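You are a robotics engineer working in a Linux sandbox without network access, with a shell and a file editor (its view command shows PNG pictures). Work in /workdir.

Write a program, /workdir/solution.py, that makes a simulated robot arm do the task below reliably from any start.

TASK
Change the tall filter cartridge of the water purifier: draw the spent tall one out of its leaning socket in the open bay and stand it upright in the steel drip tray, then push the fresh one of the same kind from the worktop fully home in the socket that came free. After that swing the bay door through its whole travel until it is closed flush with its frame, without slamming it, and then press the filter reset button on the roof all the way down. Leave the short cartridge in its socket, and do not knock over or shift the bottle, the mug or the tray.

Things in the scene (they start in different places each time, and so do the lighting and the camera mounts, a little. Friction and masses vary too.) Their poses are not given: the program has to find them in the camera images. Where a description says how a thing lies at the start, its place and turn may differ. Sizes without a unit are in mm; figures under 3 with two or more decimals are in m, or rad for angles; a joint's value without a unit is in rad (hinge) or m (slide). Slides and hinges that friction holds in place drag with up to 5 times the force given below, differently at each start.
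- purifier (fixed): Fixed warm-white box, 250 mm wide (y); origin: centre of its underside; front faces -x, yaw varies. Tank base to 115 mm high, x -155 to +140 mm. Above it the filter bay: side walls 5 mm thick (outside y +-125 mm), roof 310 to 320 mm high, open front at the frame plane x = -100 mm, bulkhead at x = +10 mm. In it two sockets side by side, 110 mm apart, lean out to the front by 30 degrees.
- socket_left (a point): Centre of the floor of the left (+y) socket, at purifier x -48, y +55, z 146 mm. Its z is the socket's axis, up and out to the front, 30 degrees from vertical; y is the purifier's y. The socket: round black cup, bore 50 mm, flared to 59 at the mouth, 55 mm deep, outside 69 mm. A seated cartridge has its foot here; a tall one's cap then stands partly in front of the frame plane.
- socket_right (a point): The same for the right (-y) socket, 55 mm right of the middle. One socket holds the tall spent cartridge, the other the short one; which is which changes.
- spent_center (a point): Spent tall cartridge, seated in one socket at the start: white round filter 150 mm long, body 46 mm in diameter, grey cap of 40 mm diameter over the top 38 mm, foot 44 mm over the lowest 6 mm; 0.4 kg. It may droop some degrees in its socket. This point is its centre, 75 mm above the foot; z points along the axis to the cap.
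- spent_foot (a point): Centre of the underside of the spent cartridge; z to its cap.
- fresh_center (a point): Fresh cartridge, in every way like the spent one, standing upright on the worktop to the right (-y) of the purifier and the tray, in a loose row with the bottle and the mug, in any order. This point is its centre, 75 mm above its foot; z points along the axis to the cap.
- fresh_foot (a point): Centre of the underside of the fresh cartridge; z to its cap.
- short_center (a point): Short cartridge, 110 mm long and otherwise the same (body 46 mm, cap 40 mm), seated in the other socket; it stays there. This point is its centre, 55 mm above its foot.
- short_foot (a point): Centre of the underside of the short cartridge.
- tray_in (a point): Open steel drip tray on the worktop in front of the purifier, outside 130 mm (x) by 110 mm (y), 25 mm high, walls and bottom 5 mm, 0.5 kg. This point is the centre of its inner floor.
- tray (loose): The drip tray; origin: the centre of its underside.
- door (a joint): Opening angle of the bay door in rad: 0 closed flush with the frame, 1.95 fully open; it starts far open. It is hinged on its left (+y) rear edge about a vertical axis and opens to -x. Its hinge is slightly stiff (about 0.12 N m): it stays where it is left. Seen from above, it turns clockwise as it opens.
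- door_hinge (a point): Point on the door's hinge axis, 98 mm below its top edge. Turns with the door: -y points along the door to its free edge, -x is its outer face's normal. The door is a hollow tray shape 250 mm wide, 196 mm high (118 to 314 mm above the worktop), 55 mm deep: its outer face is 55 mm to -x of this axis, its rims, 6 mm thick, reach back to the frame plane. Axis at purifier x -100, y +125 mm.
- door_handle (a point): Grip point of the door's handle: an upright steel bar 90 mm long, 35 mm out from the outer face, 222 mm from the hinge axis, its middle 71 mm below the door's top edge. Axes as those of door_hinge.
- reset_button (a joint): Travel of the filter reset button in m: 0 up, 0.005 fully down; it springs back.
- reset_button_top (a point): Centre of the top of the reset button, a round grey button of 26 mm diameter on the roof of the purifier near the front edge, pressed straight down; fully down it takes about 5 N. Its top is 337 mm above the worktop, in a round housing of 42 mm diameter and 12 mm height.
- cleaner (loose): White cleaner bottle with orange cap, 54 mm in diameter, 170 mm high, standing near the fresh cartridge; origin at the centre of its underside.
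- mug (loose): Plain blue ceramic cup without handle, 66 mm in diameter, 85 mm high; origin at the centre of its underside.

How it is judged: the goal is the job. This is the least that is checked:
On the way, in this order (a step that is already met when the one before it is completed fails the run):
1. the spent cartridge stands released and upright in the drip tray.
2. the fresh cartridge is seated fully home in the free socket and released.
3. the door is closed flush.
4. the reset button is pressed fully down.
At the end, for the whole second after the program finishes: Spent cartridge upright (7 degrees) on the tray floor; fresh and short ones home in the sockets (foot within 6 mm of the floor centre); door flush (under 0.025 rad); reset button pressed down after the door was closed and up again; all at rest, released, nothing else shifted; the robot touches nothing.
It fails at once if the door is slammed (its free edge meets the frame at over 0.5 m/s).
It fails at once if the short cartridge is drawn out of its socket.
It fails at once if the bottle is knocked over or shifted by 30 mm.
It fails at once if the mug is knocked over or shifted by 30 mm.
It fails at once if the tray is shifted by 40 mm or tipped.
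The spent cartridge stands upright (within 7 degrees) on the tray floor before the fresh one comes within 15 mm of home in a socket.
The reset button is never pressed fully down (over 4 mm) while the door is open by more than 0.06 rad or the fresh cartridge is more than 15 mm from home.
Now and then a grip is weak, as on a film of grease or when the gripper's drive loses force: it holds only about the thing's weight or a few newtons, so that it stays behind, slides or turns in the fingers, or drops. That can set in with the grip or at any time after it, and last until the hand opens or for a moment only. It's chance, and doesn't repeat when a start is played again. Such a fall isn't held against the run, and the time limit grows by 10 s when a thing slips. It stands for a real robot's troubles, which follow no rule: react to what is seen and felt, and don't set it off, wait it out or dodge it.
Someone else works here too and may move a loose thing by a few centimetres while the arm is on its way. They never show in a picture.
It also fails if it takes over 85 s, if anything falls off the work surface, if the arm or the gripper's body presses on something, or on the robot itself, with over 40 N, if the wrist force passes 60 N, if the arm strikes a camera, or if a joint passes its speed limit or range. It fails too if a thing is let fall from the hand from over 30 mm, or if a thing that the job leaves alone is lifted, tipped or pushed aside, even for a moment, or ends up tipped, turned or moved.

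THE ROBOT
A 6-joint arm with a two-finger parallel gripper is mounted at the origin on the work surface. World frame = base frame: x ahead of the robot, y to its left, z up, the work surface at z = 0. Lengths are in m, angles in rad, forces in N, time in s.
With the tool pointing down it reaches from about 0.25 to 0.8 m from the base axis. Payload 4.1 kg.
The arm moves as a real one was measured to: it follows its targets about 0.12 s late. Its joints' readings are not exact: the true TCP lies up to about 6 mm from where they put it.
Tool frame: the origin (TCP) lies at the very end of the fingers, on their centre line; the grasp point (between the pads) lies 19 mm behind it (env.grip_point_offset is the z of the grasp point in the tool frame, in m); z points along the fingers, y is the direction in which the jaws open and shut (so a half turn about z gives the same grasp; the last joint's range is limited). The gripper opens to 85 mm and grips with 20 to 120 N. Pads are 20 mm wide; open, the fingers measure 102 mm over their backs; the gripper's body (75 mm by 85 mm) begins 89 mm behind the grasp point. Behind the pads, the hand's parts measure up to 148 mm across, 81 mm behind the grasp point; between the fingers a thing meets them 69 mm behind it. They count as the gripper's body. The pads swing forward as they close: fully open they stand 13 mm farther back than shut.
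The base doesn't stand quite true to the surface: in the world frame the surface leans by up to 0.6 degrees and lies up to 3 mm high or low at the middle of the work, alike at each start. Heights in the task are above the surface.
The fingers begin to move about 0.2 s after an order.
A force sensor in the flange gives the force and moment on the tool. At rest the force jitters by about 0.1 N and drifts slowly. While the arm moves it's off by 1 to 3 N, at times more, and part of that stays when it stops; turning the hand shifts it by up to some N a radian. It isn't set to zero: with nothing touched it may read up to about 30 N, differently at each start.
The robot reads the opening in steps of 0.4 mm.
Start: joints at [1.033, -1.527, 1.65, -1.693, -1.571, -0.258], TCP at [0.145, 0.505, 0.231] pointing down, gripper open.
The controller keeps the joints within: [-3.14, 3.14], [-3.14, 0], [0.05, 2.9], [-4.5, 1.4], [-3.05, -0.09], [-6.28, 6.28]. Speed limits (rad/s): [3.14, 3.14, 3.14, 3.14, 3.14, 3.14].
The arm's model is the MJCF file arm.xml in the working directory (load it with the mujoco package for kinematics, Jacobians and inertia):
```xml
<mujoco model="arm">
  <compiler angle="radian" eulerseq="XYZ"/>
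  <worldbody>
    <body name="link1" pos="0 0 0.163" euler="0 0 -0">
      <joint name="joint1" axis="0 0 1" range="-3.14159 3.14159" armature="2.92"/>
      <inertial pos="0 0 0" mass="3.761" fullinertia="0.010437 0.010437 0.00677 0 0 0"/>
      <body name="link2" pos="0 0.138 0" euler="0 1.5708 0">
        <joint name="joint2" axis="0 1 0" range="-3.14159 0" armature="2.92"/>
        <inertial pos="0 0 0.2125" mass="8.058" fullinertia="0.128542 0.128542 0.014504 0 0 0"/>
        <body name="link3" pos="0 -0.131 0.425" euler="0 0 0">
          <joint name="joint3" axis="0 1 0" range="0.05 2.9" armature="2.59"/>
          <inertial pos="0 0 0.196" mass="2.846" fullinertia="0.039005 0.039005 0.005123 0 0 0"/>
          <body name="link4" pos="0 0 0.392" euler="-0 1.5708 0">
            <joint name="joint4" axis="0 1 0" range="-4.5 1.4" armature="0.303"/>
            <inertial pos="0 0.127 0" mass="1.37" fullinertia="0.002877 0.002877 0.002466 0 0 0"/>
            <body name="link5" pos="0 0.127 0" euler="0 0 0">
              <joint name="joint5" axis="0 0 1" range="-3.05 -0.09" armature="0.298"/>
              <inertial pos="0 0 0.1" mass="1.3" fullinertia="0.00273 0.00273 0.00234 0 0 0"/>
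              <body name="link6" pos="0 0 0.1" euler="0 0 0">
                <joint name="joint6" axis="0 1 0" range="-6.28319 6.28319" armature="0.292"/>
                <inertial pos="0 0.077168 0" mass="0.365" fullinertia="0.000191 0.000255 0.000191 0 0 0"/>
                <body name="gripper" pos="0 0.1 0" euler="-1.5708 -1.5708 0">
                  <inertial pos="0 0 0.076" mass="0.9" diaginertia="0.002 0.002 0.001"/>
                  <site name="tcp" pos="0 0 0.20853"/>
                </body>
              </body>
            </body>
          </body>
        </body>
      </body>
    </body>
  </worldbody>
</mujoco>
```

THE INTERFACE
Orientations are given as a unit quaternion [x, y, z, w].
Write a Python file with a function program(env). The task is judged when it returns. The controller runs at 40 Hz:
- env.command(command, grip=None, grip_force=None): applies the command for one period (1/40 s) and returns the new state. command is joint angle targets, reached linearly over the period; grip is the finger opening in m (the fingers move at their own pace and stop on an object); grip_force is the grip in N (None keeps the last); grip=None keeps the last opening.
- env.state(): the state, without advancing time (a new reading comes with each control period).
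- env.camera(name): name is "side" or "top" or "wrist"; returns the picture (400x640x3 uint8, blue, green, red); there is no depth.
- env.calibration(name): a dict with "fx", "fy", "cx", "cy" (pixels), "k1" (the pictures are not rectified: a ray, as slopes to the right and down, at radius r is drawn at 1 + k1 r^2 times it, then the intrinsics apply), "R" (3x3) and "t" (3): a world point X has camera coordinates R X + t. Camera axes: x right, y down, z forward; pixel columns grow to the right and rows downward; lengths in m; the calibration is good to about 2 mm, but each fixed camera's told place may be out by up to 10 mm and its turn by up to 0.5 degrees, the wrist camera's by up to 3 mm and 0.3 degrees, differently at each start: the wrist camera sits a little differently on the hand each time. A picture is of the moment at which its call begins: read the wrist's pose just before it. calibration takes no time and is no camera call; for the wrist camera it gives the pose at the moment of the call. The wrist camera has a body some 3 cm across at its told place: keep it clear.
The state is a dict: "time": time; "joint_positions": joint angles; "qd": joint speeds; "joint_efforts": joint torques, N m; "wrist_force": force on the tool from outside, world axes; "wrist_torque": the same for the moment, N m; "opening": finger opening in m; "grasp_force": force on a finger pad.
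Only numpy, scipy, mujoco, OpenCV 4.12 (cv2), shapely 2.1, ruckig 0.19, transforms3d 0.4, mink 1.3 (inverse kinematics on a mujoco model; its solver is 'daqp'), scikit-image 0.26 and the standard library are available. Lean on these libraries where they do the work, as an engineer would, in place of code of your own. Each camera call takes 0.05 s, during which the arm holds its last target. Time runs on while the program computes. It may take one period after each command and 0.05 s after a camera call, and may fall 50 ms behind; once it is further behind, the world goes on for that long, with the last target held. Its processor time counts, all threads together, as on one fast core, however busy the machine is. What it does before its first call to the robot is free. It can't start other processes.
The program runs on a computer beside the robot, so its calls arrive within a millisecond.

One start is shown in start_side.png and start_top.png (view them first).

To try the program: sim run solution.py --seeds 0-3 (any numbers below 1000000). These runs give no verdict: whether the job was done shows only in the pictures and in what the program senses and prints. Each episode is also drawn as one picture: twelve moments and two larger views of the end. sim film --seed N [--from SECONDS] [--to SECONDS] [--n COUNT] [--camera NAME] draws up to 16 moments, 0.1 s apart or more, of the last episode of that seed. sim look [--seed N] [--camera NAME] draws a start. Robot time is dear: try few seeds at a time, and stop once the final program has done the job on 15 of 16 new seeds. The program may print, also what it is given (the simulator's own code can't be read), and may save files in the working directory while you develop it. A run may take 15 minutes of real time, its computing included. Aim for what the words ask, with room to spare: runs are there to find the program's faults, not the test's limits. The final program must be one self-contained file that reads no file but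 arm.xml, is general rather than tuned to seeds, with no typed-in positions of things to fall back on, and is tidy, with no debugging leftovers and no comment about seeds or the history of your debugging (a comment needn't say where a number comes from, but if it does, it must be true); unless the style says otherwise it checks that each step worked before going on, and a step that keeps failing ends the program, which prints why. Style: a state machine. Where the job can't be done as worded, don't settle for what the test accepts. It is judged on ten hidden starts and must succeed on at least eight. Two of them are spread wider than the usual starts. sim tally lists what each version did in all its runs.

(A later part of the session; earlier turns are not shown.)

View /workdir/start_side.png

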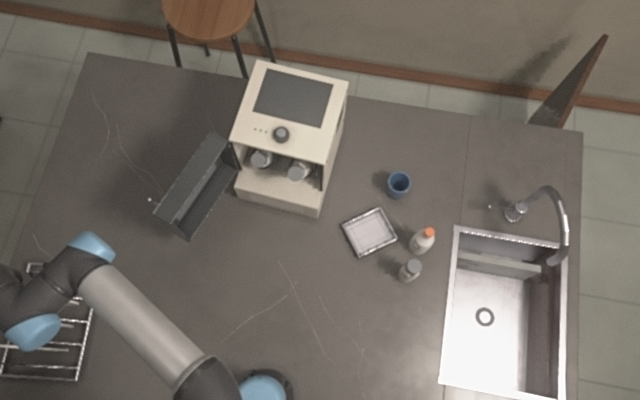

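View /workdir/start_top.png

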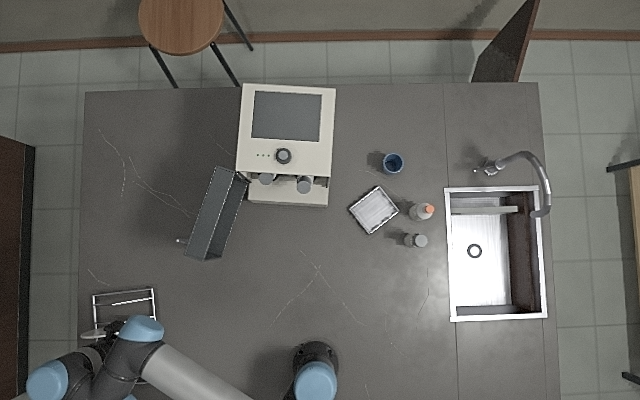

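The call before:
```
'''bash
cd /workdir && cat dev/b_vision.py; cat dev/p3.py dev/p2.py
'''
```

```text

# ---------------------------------------------------------------------------- outlines
# An outline is an array of rows: point (3), tangent (3), signed, visible. Where "signed" is set,
# the image is brighter to the left of the tangent.

FACETS = 0.0007                         # faceted round parts look this much smaller in radius


def outline(points, tangents, signed=False, visible=True):
    rows = np.empty(points.shape[:-1] + (8,), points.dtype)
    rows[..., :3], rows[..., 3:6], rows[..., 6], rows[..., 7] = points, tangents, signed, visible
    return rows


def polyline(corners, spacing, signed=False):
    parts = []
    for start, end in zip(np.array(corners[:-1]), np.array(corners[1:])):
        count = max(3, int(np.linalg.norm(end - start) / spacing))
        share = np.linspace(0.08, 0.92, count)[:, None]
        parts.append(outline(start + share * (end - start), unit(end - start), signed))
    return np.vstack(parts)


def rectangle(x0, x1, half_width, z, spacing, signed=False):
    """Runs anticlockwise seen from above if x0 < x1."""
    corners = [(x0, -half_width, z), (x1, -half_width, z), (x1, half_width, z), (x0, half_width, z)]
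    return polyline(corners + corners[:1], spacing, signed)


def placed(frame, rows):
    return outline(apply(frame, rows[..., :3]), rows[..., 3:6] @ frame[:3, :3].T,
                   rows[..., 6], rows[..., 7])


ROOF_OUTLINE = np.vstack([rectangle(FRAME_X, BACK_X, HALF_WIDTH, ROOF, 0.012, True),
                          rectangle(*PANEL_X[::-1], PANEL_HALF_WIDTH, ROOF, 0.012, True)])



def front_outline():
    """The purifier's edges as seen from in front and above; rounded edges show 1 mm further in."""
    w, ledge, lintel = HALF_WIDTH - 0.001, TANK_TOP - 0.001, CEILING + 0.001
    parts = [
        polyline([(FRAME_X, w, lintel), (FRAME_X, -w, lintel)], 0.010, True),
        polyline([(FRAME_X, -w, ROOF), (-0.04, -w, ROOF)], 0.010, True),
        polyline([(-0.04, w, ROOF), (FRAME_X, w, ROOF)], 0.010, True),
        polyline([(PANEL_X[0], y, ROOF) for y in (-PANEL_HALF_WIDTH, PANEL_HALF_WIDTH)], 0.015, True),
        polyline([(FRAME_X, w, ledge), (TANK_FRONT, w, ledge), (TANK_FRONT, -w, ledge),
                  (FRAME_X, -w, ledge)], 0.012),
        polyline([(TANK_FRONT, w, ledge), (TANK_FRONT, w, PLINTH)], 0.012),
        polyline([(TANK_FRONT, -w, ledge), (TANK_FRONT, -w, PLINTH)], 0.012),
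        polyline([(TANK_FRONT, w, PLINTH), (TANK_FRONT, -w, PLINTH)], 0.015, True),
        polyline([(FRAME_X, SEAL_Y, CEILING), (FRAME_X, SEAL_Y, TANK_TOP)], 0.012, True),
        polyline([(FRAME_X, -SEAL_Y, TANK_TOP), (FRAME_X, -SEAL_Y, CEILING)], 0.012, True)]
    return np.vstack(parts)


FRONT_OUTLINE = front_outline()
FRONT_SPREAD = [0.01, 0.01, 0.005, 0.005, 0.005, 0.02]

TRAY_OUTLINE = np.vstack([rectangle(-x, x, y, TRAY_HEIGHT, 0.012)
                          for x, y in (TRAY_HALF, TRAY_HALF - TRAY_WALL)])

DOOR_OUTLINE = np.vstack([
    polyline([(0, 0, DOOR_TOP), (-DOOR_DEPTH, 0, DOOR_TOP), (-DOOR_DEPTH, -DOOR_WIDTH, DOOR_TOP),
              (0, -DOOR_WIDTH, DOOR_TOP), (0, 0, DOOR_TOP)], 0.008)])


def cartridge_outline(foot, axis, eye, length=TALL, lowest=0.0):
    """Outline of cartridges (any leading shape) seen from eye, from the height 'lowest' up."""
    foot, axis = (v[..., None, :] for v in np.broadcast_arrays(foot, axis))
    along = dot(eye - foot, axis)
    radial = eye - foot - along * axis
    distance = np.sqrt(dot(radial, radial))
    near = unit(radial)
    side = np.cross(axis, near)
    shoulder, cap = length - CAP_LENGTH, CAP_RADIUS - FACETS

    def ring(height, radius, angles, signed, visible):
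        cos, sin = np.cos(angles)[:, None], np.sin(angles)[:, None]
        points = foot + height * axis + radius * (cos * near + sin * side)
        return outline(points, sin * near - cos * side, signed, visible)

    def flank(heights, radius, hand):
        cos = np.minimum(radius / distance, 1)
        normal = cos * near + hand * np.sqrt(1 - cos ** 2) * side
        return outline(foot + heights[:, None] * axis + radius * normal, axis, False, aside)

    aside = (distance > 1.5 * BODY_RADIUS)[..., 0]
    front = np.linspace(-1.15, 1.15, 9)
    around = np.arange(20) * np.pi / 10
    parts = [ring(length, cap, around, False, (along > length)[..., 0] | (np.cos(around) > 0)),
             ring(shoulder, cap, front, True, aside)]
    for hand in (1, -1):
        parts.append(flank(np.linspace(shoulder + 0.010, length - 0.005, 3), cap, hand))
        parts.append(flank(np.linspace(lowest + 0.010, shoulder - 0.006, 8), BODY_RADIUS, hand))
    if lowest == 0:
        parts += [ring(0.004, BODY_RADIUS, front, False, aside), ring(SEAM, BODY_RADIUS, front, True, aside)]
    return np.concatenate(parts, -2)


# ---------------------------------------------------------------------------- vision

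class View:
    """A picture with its camera. 'frame' is the camera's pose in the world."""

    def __init__(self, image, calibration, frame):
        self.image, self.frame = image, frame
        self.focal = np.array([calibration["fx"], calibration["fy"]])
        self.centre = np.array([calibration["cx"], calibration["cy"]])
        self.k1 = calibration["k1"]
        colour = image.astype(np.float32)
        self.grey = cv2.cvtColor(colour, cv2.COLOR_BGR2GRAY)
        self.layers = cv2.merge([cv2.GaussianBlur(self.grey, None, 0.7),
                                 cv2.GaussianBlur(2 * (colour[..., 0] - colour[..., 2]), None, 1.3)])
        smooth = cv2.GaussianBlur(self.layers, None, 0.8)
        self.slopes = np.dstack([cv2.Sobel(smooth, -1, *order, scale=1 / 8) for order in ((1, 0), (0, 1))])
        self.clear = np.pad(np.ones((image.shape[0] - 8, image.shape[1] - 8), np.uint8), 4)

    @property
    def eye(self):
        return self.frame[:3, 3]

    def project(self, points):
        local = (points - self.eye) @ self.frame[:3, :3]
        slope = np.clip(local[..., :2] / np.maximum(local[..., 2:], 1e-3), -1.2, 1.2)
        return slope * (1 + self.k1 * dot(slope, slope)) * self.focal + self.centre

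    def changes_since(self, earlier):
        """A view with only those edges that are new or gone since an earlier picture of this camera."""
        result = copy.copy(self)
        result.slopes = cv2.GaussianBlur(self.slopes - earlier.slopes, None, 0.8)
        return result

    def hide(self, points):
        """Leave out the part of the picture that these points span."""
        hull = cv2.convexHull(self.project(points.reshape(-1, 3)).astype(np.int32))
        cv2.fillConvexPoly(self.clear, hull, 0)

    @staticmethod
    def sample(layer, pixels):
        values = cv2.remap(layer, pixels.reshape(-1, pixels.shape[-2], 2).astype(np.float32),
                           None, cv2.INTER_LINEAR)
        return values.reshape(pixels.shape[:-1] + layer.shape[2:])

    def trace(self, rows):
        """Pixels of an outline, its left-hand normals there, and which of the pixels can be seen."""
        pixels = self.project(rows[..., :3])
        ahead = unit(self.project(rows[..., :3] + 1e-3 * rows[..., 3:6]) - pixels)
        return pixels, ahead[..., ::-1] * [1, -1], rows[..., 7] * self.sample(self.clear, pixels)

    def support(self, rows):
        """How well the picture's edges follow each outline, from 0 to 1."""
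        pixels, normals, seen = self.trace(rows)
        slopes = self.sample(self.slopes, pixels)
        across = slopes[..., :2] * normals[..., :1] + slopes[..., 2:] * normals[..., 1:]
        along = slopes[..., :2] * normals[..., 1:] - slopes[..., 2:] * normals[..., :1]
        strength = np.maximum(contrast(across, rows[..., 6]) - 1.5 * contrast(along, 0), 0)
        return (seen * strength / (strength + 2)).sum(-1) / np.maximum(seen.sum(-1), 0.5 * rows.shape[-2])

    def nearest_edges(self, rows, reach):
        """For each outline point: the best edge pixel across it, the normal, and a weight."""
        pixels, normals, seen = self.trace(rows)
        offsets = np.arange(-reach - 0.5, reach + 0.6, 0.5)
        profile = self.sample(self.layers, pixels[:, None] + offsets[:, None] * normals[:, None])
        strength = contrast(profile[:, 2:] - profile[:, :-2], rows[:, 6:7])
        offsets = offsets[1:-1]
        best = np.argmax(np.sqrt(strength) * np.exp(-0.5 * (offsets / reach) ** 2), 1).clip(1, len(offsets) - 2)
        before, peak, after = (strength[np.arange(len(rows)), best + i] for i in (-1, 0, 1))
        fine = np.clip(0.25 * (after - before) / np.maximum(2 * peak - before - after, 1e-3), -0.5, 0.5)
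        weights = seen * np.clip((peak - 1) / 4, 0, 1)
        return pixels + (offsets[best] + fine)[:, None] * normals, normals, weights


def hide_fingers(view, tool, opening):
    setback = 0.013 * (max(opening, 0) / FULLY_OPEN) ** 2.5
    for half_width, thickness, front, back in ((0.009, 0.009, 0.0, 0.05), (0.005, 0.015, 0.046, 0.07),
                                               (0.017, 0.020, 0.088, 0.11), (0.012, 0.045, 0.088, 0.12)):
        for hand in (1, -1):
            across = hand * (opening / 2 + np.array([-0.001, thickness]))
            view.hide(apply(tool, grid([-half_width, half_width], across, -setback - np.array([front, back]))))


def contrast(slope, signed):
    """Edge strength from the slopes of brightness and of colour."""
    brightness = np.where(signed, np.maximum(slope[..., 0], 0), slope[..., 0])
    return np.hypot(brightness, slope[..., 1])


def fit(views, model, spread, reaches=(6, 3, 2)):
    """Fit model(params, view) -> outline to the views; params start at 0, with this prior spread.

    Returns the params and the share of the visible outline that lies on an edge.
    """
    spread = np.asarray(spread, float)
    params = np.zeros(len(spread))

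    def misses(params, matches):
        return np.concatenate([dot(view.project(model(params, view)[:, :3]) - edges, normals)[:, 0]
                               for view, (edges, normals, _) in zip(views, matches)])

    for reach in reaches:
        matches = [view.nearest_edges(model(params, view), reach) for view in views]
        weights = np.concatenate([match[2] for match in matches])

        def residuals(scaled):
            miss = misses(scaled * spread, matches)
            return np.concatenate([weights * miss / np.sqrt(1 + (3 * miss / reach) ** 2), scaled])

        params = spread * least_squares(residuals, params / spread, max_nfev=8, xtol=1e-3, ftol=1e-3).x
    seen = np.concatenate([view.trace(model(params, view))[2] for view in views])
    on_edge = (np.abs(misses(params, matches)) < 1) * np.minimum(2 * weights, 1)
    return params, on_edge.sum() / max(seen.sum(), 0.4 * len(seen))


def fit_pose(views, rows, guess, spread, reaches=(6, 3, 2)):
    params, quality = fit(views, lambda p, _: placed(guess @ nudge(p), rows), spread, reaches)
    return guess @ nudge(params), quality


def search_purifier(view):
    """Rough pose from a template of the roof: white, with the dark panel and the button."""
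    step, half = 0.005, 40
    ground = grid(np.arange(0.2, 1.15, step), np.arange(-0.55, 0.55, step), [ROOF])[:, :, 0]
    plan = view.sample(view.grey, view.project(ground))
    offsets = grid(*[np.arange(-half, half + 1) * step] * 2, [0.0])[:, :, 0]
    best = (-np.inf, None)
    for yaw in np.radians(np.arange(-42, 43, 3)):
        x, y, _ = np.moveaxis(offsets @ turn(yaw * Z), -1, 0)
        white = (x > FRAME_X) & (x < BACK_X) & (abs(y) < HALF_WIDTH)
        white &= (x < PANEL_X[0]) | (x > PANEL_X[1]) | (abs(y) > PANEL_HALF_WIDTH)
        white &= np.hypot(x - BUTTON_TOP[0], y) > HOUSING_RADIUS
        used = (x > FRAME_X) & (x < BACK_X + 0.01) & (abs(y) < HALF_WIDTH + 0.02)
        template = ((white - white[used].mean()) * used).astype(np.float32)
        _, score, _, (j, i) = cv2.minMaxLoc(cv2.matchTemplate(plan, template, cv2.TM_CCORR))
        if score > best[0]:
            best = (score, pose(ground[i + half, j + half] * [1, 1, 0], turn(yaw * Z)))
    return best[1]


def find_front(view, rough):
    """The purifier's pose from one wrist view of its front, and the quality of the fit."""
    shifts = grid(*[np.arange(-0.033, 0.034, 0.002)] * 2, [0.0]).reshape(-1, 3)
    rows = np.repeat(placed(rough, FRONT_OUTLINE[::2])[None], len(shifts), 0)
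    rows[..., :3] += shifts[:, None]
    guess = shifted(rough, shifts[view.support(rows).argmax()])
    return fit_pose([view], FRONT_OUTLINE, guess, FRONT_SPREAD, (10, 6, 3, 2))


def align_camera(view, purifier):
    """Correct a fixed camera's pose so that it sees the roof where the purifier is known to be."""
    rows, told = placed(purifier, ROOF_OUTLINE), view.frame
    seen, _ = fit_pose([view], ROOF_OUTLINE, purifier, [0.02, 0.02, 1e-4, 1e-4, 1e-4, 0.02], (10, 5, 2))
    pixels = view.project(placed(seen, ROOF_OUTLINE)[:, :3])
    spread = np.array([0.006] * 3 + [0.005] * 3)

    def residuals(scaled):
        view.frame = told @ nudge(scaled * spread)
        return np.concatenate([0.3 * (view.project(rows[:, :3]) - pixels).ravel(), scaled])

    view.frame = told @ nudge(least_squares(residuals, np.zeros(6)).x * spread)


def find_door(views, purifier, angles):
    """The door's opening angle, searched among these, and the quality of the fit."""
    rows = np.array([placed(door_pose(purifier, angle), DOOR_OUTLINE) for angle in angles])
    guess = angles[np.argmax(sum(view.support(rows) for view in views))]
    params, quality = fit(views, lambda p, _: placed(door_pose(purifier, guess + p[0]), DOOR_OUTLINE),
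                          [0.05], (3, 2))
    return guess + params[0], quality


def find_door_ajar(view, purifier):
    """The angle of the nearly closed door, from how its outer top edge runs against the roof in one picture."""
    roof, _ = fit_pose([view], ROOF_OUTLINE, purifier, [0.003] * 6)
    edge = polyline([(-DOOR_DEPTH, y, DOOR_TOP) for y in (0, -DOOR_WIDTH)], 0.005)
    options = grid(np.arange(-0.02, 0.12, 0.002), np.arange(-0.001, 0.0045, 0.0005)).reshape(-1, 2)
    rows = np.array([placed(door_pose(roof, angle) @ pose(inset * X), edge) for angle, inset in options])
    return options[view.support(rows).argmax(), 0]


def find_coloured(views, ground, allowed, mix, height, radius):
    """The ground point under the patch that stands out most in a mix of blue, green and red, and by how much."""
    sigma = radius / (ground[1, 0, 0] - ground[0, 0, 0])
    scores = []
    for view in views:
        pixels = view.project(ground + height * Z)
        plan = view.sample(view.image, pixels).astype(np.float32)
        colour = plan @ np.float32(mix) / (plan.mean(-1) + 20)
        patch = cv2.GaussianBlur(colour, None, 0.6 * sigma) - cv2.GaussianBlur(colour, None, 2 * sigma)
        seen = view.sample(view.clear, pixels)
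        scores.append(patch * cv2.erode(seen, np.ones((2 * int(sigma) + 3,) * 2)))
    score = np.min(scores, 0) * allowed
    return ground.reshape(-1, 3)[score.argmax()], score.max()


def find_bottle(views, ground, allowed=True):
    return find_coloured(views, ground, allowed, (-1, -1, 2), BOTTLE_HEIGHT - 0.005, 0.012)


def find_mug(views, ground, allowed=True):
    return find_coloured(views, ground, allowed, (1, 0, -1), 0.7 * MUG_HEIGHT, MUG_RADIUS)


def find_button(view, purifier):
    """The top of the reset button, and the quality of the fit."""
    around = np.arange(24) * np.pi / 12
    rows = np.vstack([outline((radius - FACETS) * heading(around) + drop * Z, heading(around + np.pi / 2))
                      for radius, drop in ((BUTTON_RADIUS, 0.0), (HOUSING_RADIUS, -BUTTON_TRAVEL))])
    tops = square(apply(purifier, BUTTON_TOP), 0.03, 0.001).reshape(-1, 3)
    guess = tops[view.support(outline(rows[:, :3] + tops[:, None], rows[:, 3:6])).argmax()]
    found, quality = fit_pose([view], rows, pose(guess), [0.003, 0.003] + [1e-5] * 4, (3, 2))
    return found[:3, 3], quality


def tray_scores(view, ground, yaws):
    """Edge support for the tray's rim centred on each point of a level, square grid, at each yaw."""
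    step = ground[1, 0, 0] - ground[0, 0, 0]
    margin = int(0.09 / step)
    axes = [ground[0, 0, i] + step * np.arange(-margin, ground.shape[i] + margin) for i in (0, 1)]
    points = grid(*axes, [ground[0, 0, 2] + TRAY_HEIGHT])[:, :, 0]
    pixels = view.project(points)
    plan, seen = view.sample(view.layers, pixels)[..., 0], view.sample(view.clear, pixels)
    dx, dy = (cv2.Sobel(plan, -1, *order, scale=1 / 8) for order in ((0, 1), (1, 0)))
    scores = []
    for yaw in yaws:
        along = abs(dx * np.cos(yaw) + dy * np.sin(yaw)), abs(dy * np.cos(yaw) - dx * np.sin(yaw))
        sides = []
        for i in (0, 1):
            strength = np.maximum(along[i] - 1.5 * along[1 - i], 0)
            edge = np.where(seen, strength / (strength + 3), 0.15).astype(np.float32)
            for sign in (1, -1):
                ends = np.array([[sign, -0.9], [sign, 0.9]])[:, ::1 - 2 * i] * (TRAY_HALF - TRAY_WALL / 2)
                ends = ends @ turn(yaw * Z)[:2, :2].T / step + margin
                kernel = np.zeros((2 * margin + 1,) * 2, np.float32)
                cv2.line(kernel, *np.round(ends[:, ::-1]).astype(int), 1.0, 2)
                sides.append(cv2.matchTemplate(edge, kernel / kernel.sum(), cv2.TM_CCORR))
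        scores.append(np.prod(np.maximum(sides, 1e-3), 0) ** 0.25)
    return np.array(scores)


def find_tray(views, ground, yaws, allowed=True):
    """The tray's pose, searched on a grid of ground points, and the quality of the fit."""
    scores = sum(tray_scores(view, ground, yaws) for view in views) * allowed
    k, i, j = np.unravel_index(scores.argmax(), scores.shape)
    return fit_pose(views, TRAY_OUTLINE, pose(ground[i, j], turn(yaws[k] * Z)),
                    [0.01, 0.01, 1e-5, 0.002, 0.002, 0.1], (4, 2))


def cartridge_scores(views, feet, axes, **shape):
    scores = [view.support(cartridge_outline(feet, axes, view.eye, **shape)) for view in views]
    return np.prod(scores, 0) ** (1 / len(views))


def best_cartridges(views, feet, axes, count=1, apart=0.06, **shape):
    """The candidates that fit best, with their scores; of any two, the feet or the caps are 'apart'."""
    feet, axes = np.broadcast_arrays(feet, axes)
    rough = views[0].support(cartridge_outline(feet, axes, views[0].eye, **shape)[:, ::2])
    short_list = np.argsort(-rough)[:1500]
    feet, axes = feet[short_list], axes[short_list]
    scores, ends, found = cartridge_scores(views, feet, axes, **shape), np.array([feet, feet + TALL * axes]), []
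    for _ in range(count):
        best = scores.argmax()
        found.append((Cartridge(feet[best], axes[best]), scores[best]))
        scores = scores * (np.linalg.norm(ends - ends[:, best, None], axis=-1).max(0) > apart)
    return found


def fit_cartridge(views, guess, spread, pivot=0.0, reaches=(5, 3, 2), **shape):
    """Refine a cartridge. spread: of the shift across and along the axis, and of the tilt about pivot."""
    basis = Rotation.align_vectors(guess.axis, Z)[0].as_matrix()

    def cartridge(params):
        axis = unit(basis @ [params[3], params[4], 1])
        return Cartridge(guess.at(pivot) + basis @ params[:3] - pivot * axis, axis)

    def model(params, view):
        candidate = cartridge(params)
        return cartridge_outline(candidate.foot, candidate.axis, view.eye, **shape)

    params, quality = fit(views, model, np.array(spread)[[0, 0, 1, 2, 2]], reaches)
    found = cartridge(params)
    return found, (quality + cartridge_scores(views, found.foot, found.axis, **shape)) / 2


def seated_candidates(socket, lifts=(0.0,)):
    """Feet and axes of a cartridge in the socket, for all the ways it may droop."""
    droop, sway, lift = grid(np.arange(-0.14, 0.03, 0.012), np.arange(-0.048, 0.05, 0.016), lifts).reshape(-1, 3).T
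    axes = unit(np.column_stack([droop, sway, np.ones_like(droop)])) @ socket[:3, :3].T
    lift = lift + BODY_RADIUS * np.hypot(droop, sway)
    return apply(socket, SOCKET_PIVOT * Z) + (lift[:, None] - SOCKET_PIVOT) * axes, axes


def find_tall_side(view, purifier):
    """Which socket holds the tall cartridge, and by how much that fits better than the reverse."""
    def score(side, length):
        feet, axes = seated_candidates(socket_pose(purifier, side))
        return cartridge_scores([view], feet, axes, length=length, lowest=SOCKET_DEPTH).max()

    lead = score(1, TALL) + score(-1, SHORT) - score(-1, TALL) - score(1, SHORT)
    return (1 if lead > 0 else -1), abs(lead)


def find_seated(views, socket, lifts=(0.0,)):
    """A tall cartridge in the socket, and the quality of the fit."""
    guess, _ = best_cartridges(views, *seated_candidates(socket, lifts), lowest=SOCKET_DEPTH)[0]
    return fit_cartridge(views, guess, [0.0004, 0.001, 0.03], SOCKET_PIVOT, lowest=SOCKET_DEPTH)


def find_standing(view, feet):
    """An upright cartridge on one of these points, and the quality of the fit."""
    guess, _ = best_cartridges([view], feet, Z)[0]
    return fit_cartridge([view], guess, [0.004, 0.001, 0.003])


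def find_held(view, tool, expected):
    """The cartridge in the fingers, which may have slid or turned between the pads."""
    height = (apply(tool, GRASP_POINT) - expected.foot) @ expected.axis
    turns, slides, shifts = np.moveaxis(grid(np.arange(-0.7, 0.71, 0.025), np.arange(-0.003, 0.037, 0.003),
                                             np.arange(-0.0075, 0.008, 0.0025)).reshape(-1, 3, 1), 1, 0)
    axes = Rotation.from_rotvec(turns * tool[:3, 1]).apply(expected.axis)
    feet = expected.at(height) - (height + slides) * axes + shifts * np.cross(tool[:3, 1], axes)
    starts = [expected] + [guess for guess, _ in best_cartridges([view], feet, axes, 6, 0.006)]
    unmoved, *others = (fit_cartridge([view], start, [0.001, 0.001, 0.008], height) for start in starts)
    moved = max(others, key=lambda item: item[1])
    return moved if moved[1] > unmoved[1] + 0.1 else unmoved


def lying_candidates(centres, yaws, pitches=(0.0,)):
    """Feet and axes of lying cartridges, for every combination."""
    yaw, pitch = grid(yaws, pitches).reshape(-1, 2).T
    axes = heading(yaw) * np.cos(pitch)[:, None] + np.sin(pitch)[:, None] * Z
    feet = centres[:, None] + (np.abs(np.sin(pitch))[:, None] * Z - axes) * TALL / 2
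    return feet.reshape(-1, 3), np.tile(axes, (len(centres), 1))


def search_dropped(before, after, rests):
    """Likely places of a dropped cartridge, best first, from the fixed cameras' pictures before and after.

    rests: points of the surfaces on which it may have come to rest.
    """
    changes = [new.changes_since(old) for old, new in zip(before, after)]
    busy = []
    for view in changes:
        strength = np.linalg.norm(view.slopes[..., ::2], axis=-1)
        amount = cv2.GaussianBlur(strength / (strength + 4), None, 6)
        busy.append(view.sample(amount, view.project(rests[:, None] + BODY_RADIUS * Z))[:, 0])
    rests = rests[np.argsort(-np.min(busy, 0))[:900]]
    feet, axes = lying_candidates(rests + BODY_RADIUS * Z, np.radians(np.arange(0, 360, 10)))
    found = best_cartridges(changes + after, feet, axes, 8) + best_cartridges(after + changes, rests, Z)
    distinct = []
    for cartridge, score in sorted(found, key=lambda item: -item[1]):
        if all(level_distance(cartridge.at(TALL / 2), other.at(TALL / 2)) > 0.1 for other, _ in distinct):
            distinct.append((cartridge, score))
    return distinct[:3]


def find_lying(views, near):
    """A cartridge that lies about there, either way round, flat or propped up; and the quality of the fit."""
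    yaws = yaw_of(near.axis) + (np.radians(np.arange(-15, 16, 5)) + [[0], [np.pi]]).ravel()
    centres = square(near.at(TALL / 2) - abs(near.axis[2]) * TALL / 2 * Z, 0.028, 0.004).reshape(-1, 3)
    fits = []
    for lift, pitches in ((0.0, (0.0,)), (0.002, (-0.22, 0.22)), (TRAY_HEIGHT, (0.0,))):
        for guess, _ in best_cartridges(views, *lying_candidates(centres + lift * Z, yaws, pitches), 3, 0.012):
            fits.append(fit_cartridge(views, guess, [0.003, 0.004, 0.04], TALL / 2, (8, 5, 3, 2)))
    return max(fits, key=lambda item: item[1])

exec(open('dev/fake.py').read())
import pickle
log,pics=pickle.load(open('data/r_16049.pkl','rb'))
mk=lambda e:View(e[1],e[0],camera_pose(e[0]))
top,side=mk(pics[0]),mk(pics[1]); P,_=find_front(mk(pics[2]),search_purifier(top)); align_camera(top,P); align_camera(side,P)
e=Fake(); j=Job(e); a=j.arm; j.scene=sc=Scene(P,-1,1.8); sc.map_worktop([top,side]); sc.other=j.fresh_candidates([top,side])[0].foot
e.q=a.joints=log[-1][0]; e.o=.041; a.step(); a.target=a.forward(a.joints); a.held=Cartridge(np.array([-0.0926,0.0012,-0.0036]),np.array([0.9993,0.006,-0.037]))
foot=j.place_in_tray(); print(foot,sc.bottle,sc.mug,sc.other,a.joints)
for w in j.jaw_directions(foot):
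    st=j.holding_pose(Cartridge(foot,Z),w); g=sc.clearance(a.hand_spheres(st,.072))
    try:
        end=a.solve(shifted(st,.1*Z),a.joints); path=a.joints_along([st,backed(st,.09)],end)
        L=np.array([a.arm_spheres(q) for q in path]); H=np.array([a.hand_spheres(a.forward(q),.041) for q in path])
        print(st[:3,2],'%.3f'%g,end,j.is_clear(path,0),'z %.3f self %.3f things %.3f'%((L[:,11:,2]-L[:,11:,3]).min(),gap_between(np.concatenate([L[:,11:],H],1),L[:,:6]),sc.clearance(L[:,3:].reshape(-1,4))),j.route_to(shifted(st,.1*Z),st,backed(st,.09)) is not None)
    except Trouble as x: print(st[:3,2],x)
exec(open('dev/fake.py').read())
res=collections.Counter(); T=[];C=[]
for seed in range(150):
    rng=np.random.default_rng(seed); e,j,sc=scene(rng); a=j.arm
    while True:
        ax=heading(rng.uniform(0,6.28)); c=Cartridge(np.array([rng.uniform(.3,.62),rng.uniform(-.38,.12),.023])-.075*ax,ax)
        if sc.clearance(np.array([[*c.at(h),.023] for h in np.arange(.02,.14,.02)]))>0 and not sc.in_tray(c.at(.075)): break
    j.cartridge=c; j.spot_lying=lambda:0; j.look_at_held=lambda:(None,0,0)
    def close(): e.o=.042; a.step(); a.held=j.cartridge.moved(np.linalg.inv(a.tool))
    j.close_fingers=close; j.spent_in_tray=seed%2
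    if j.spent_in_tray: sc.other=sc.tray[:3,3]
    t=e.t; c0=time.process_time()
    try:
        step='inspect'; j.inspect_guess(); step='grip'; j.grip_lying(); step='stand'; sl=np.degrees(angle_between(a.held.axis,-Z))
        places=j.places_on_worktop() if j.spent_in_tray else [j.place_in_tray()]
        def plan(o):
            st=j.holding_pose(Cartridge(o[0],Z),o[1]); return shifted(st,.1*Z),st,backed(st,.09)
        foot,jaw=j.approach([(p,w) for p in places for w in j.jaw_directions(p)],AROUND_BODY,plan)
        a.move(j.holding_pose(Cartridge(foot,Z),jaw)); a.set_fingers(.072); step='back'; a.move(backed(a.target,.09)); step='next'
        if j.spent_in_tray: j.cartridge=Cartridge(foot,Z)
        else: j.cartridge=Cartridge(sc.other,Z); sc.other=foot
        j.approach(j.jaw_directions(j.cartridge.foot),AROUND_CAP,lambda jaw:(backed(grip_pose(j.cartridge,jaw),.09),grip_pose(j.cartridge,jaw)))
        res['ok',round(sl)]+=1; T.append(e.t-t); C.append(time.process_time()-c0)
    except Trouble as x: res[step]+=1; print(seed,step,x,c.at(.075),c.axis,'%.1f'%(time.process_time()-c0))
print(res,np.mean(T),np.max(T),np.mean(C),np.max(C))
```

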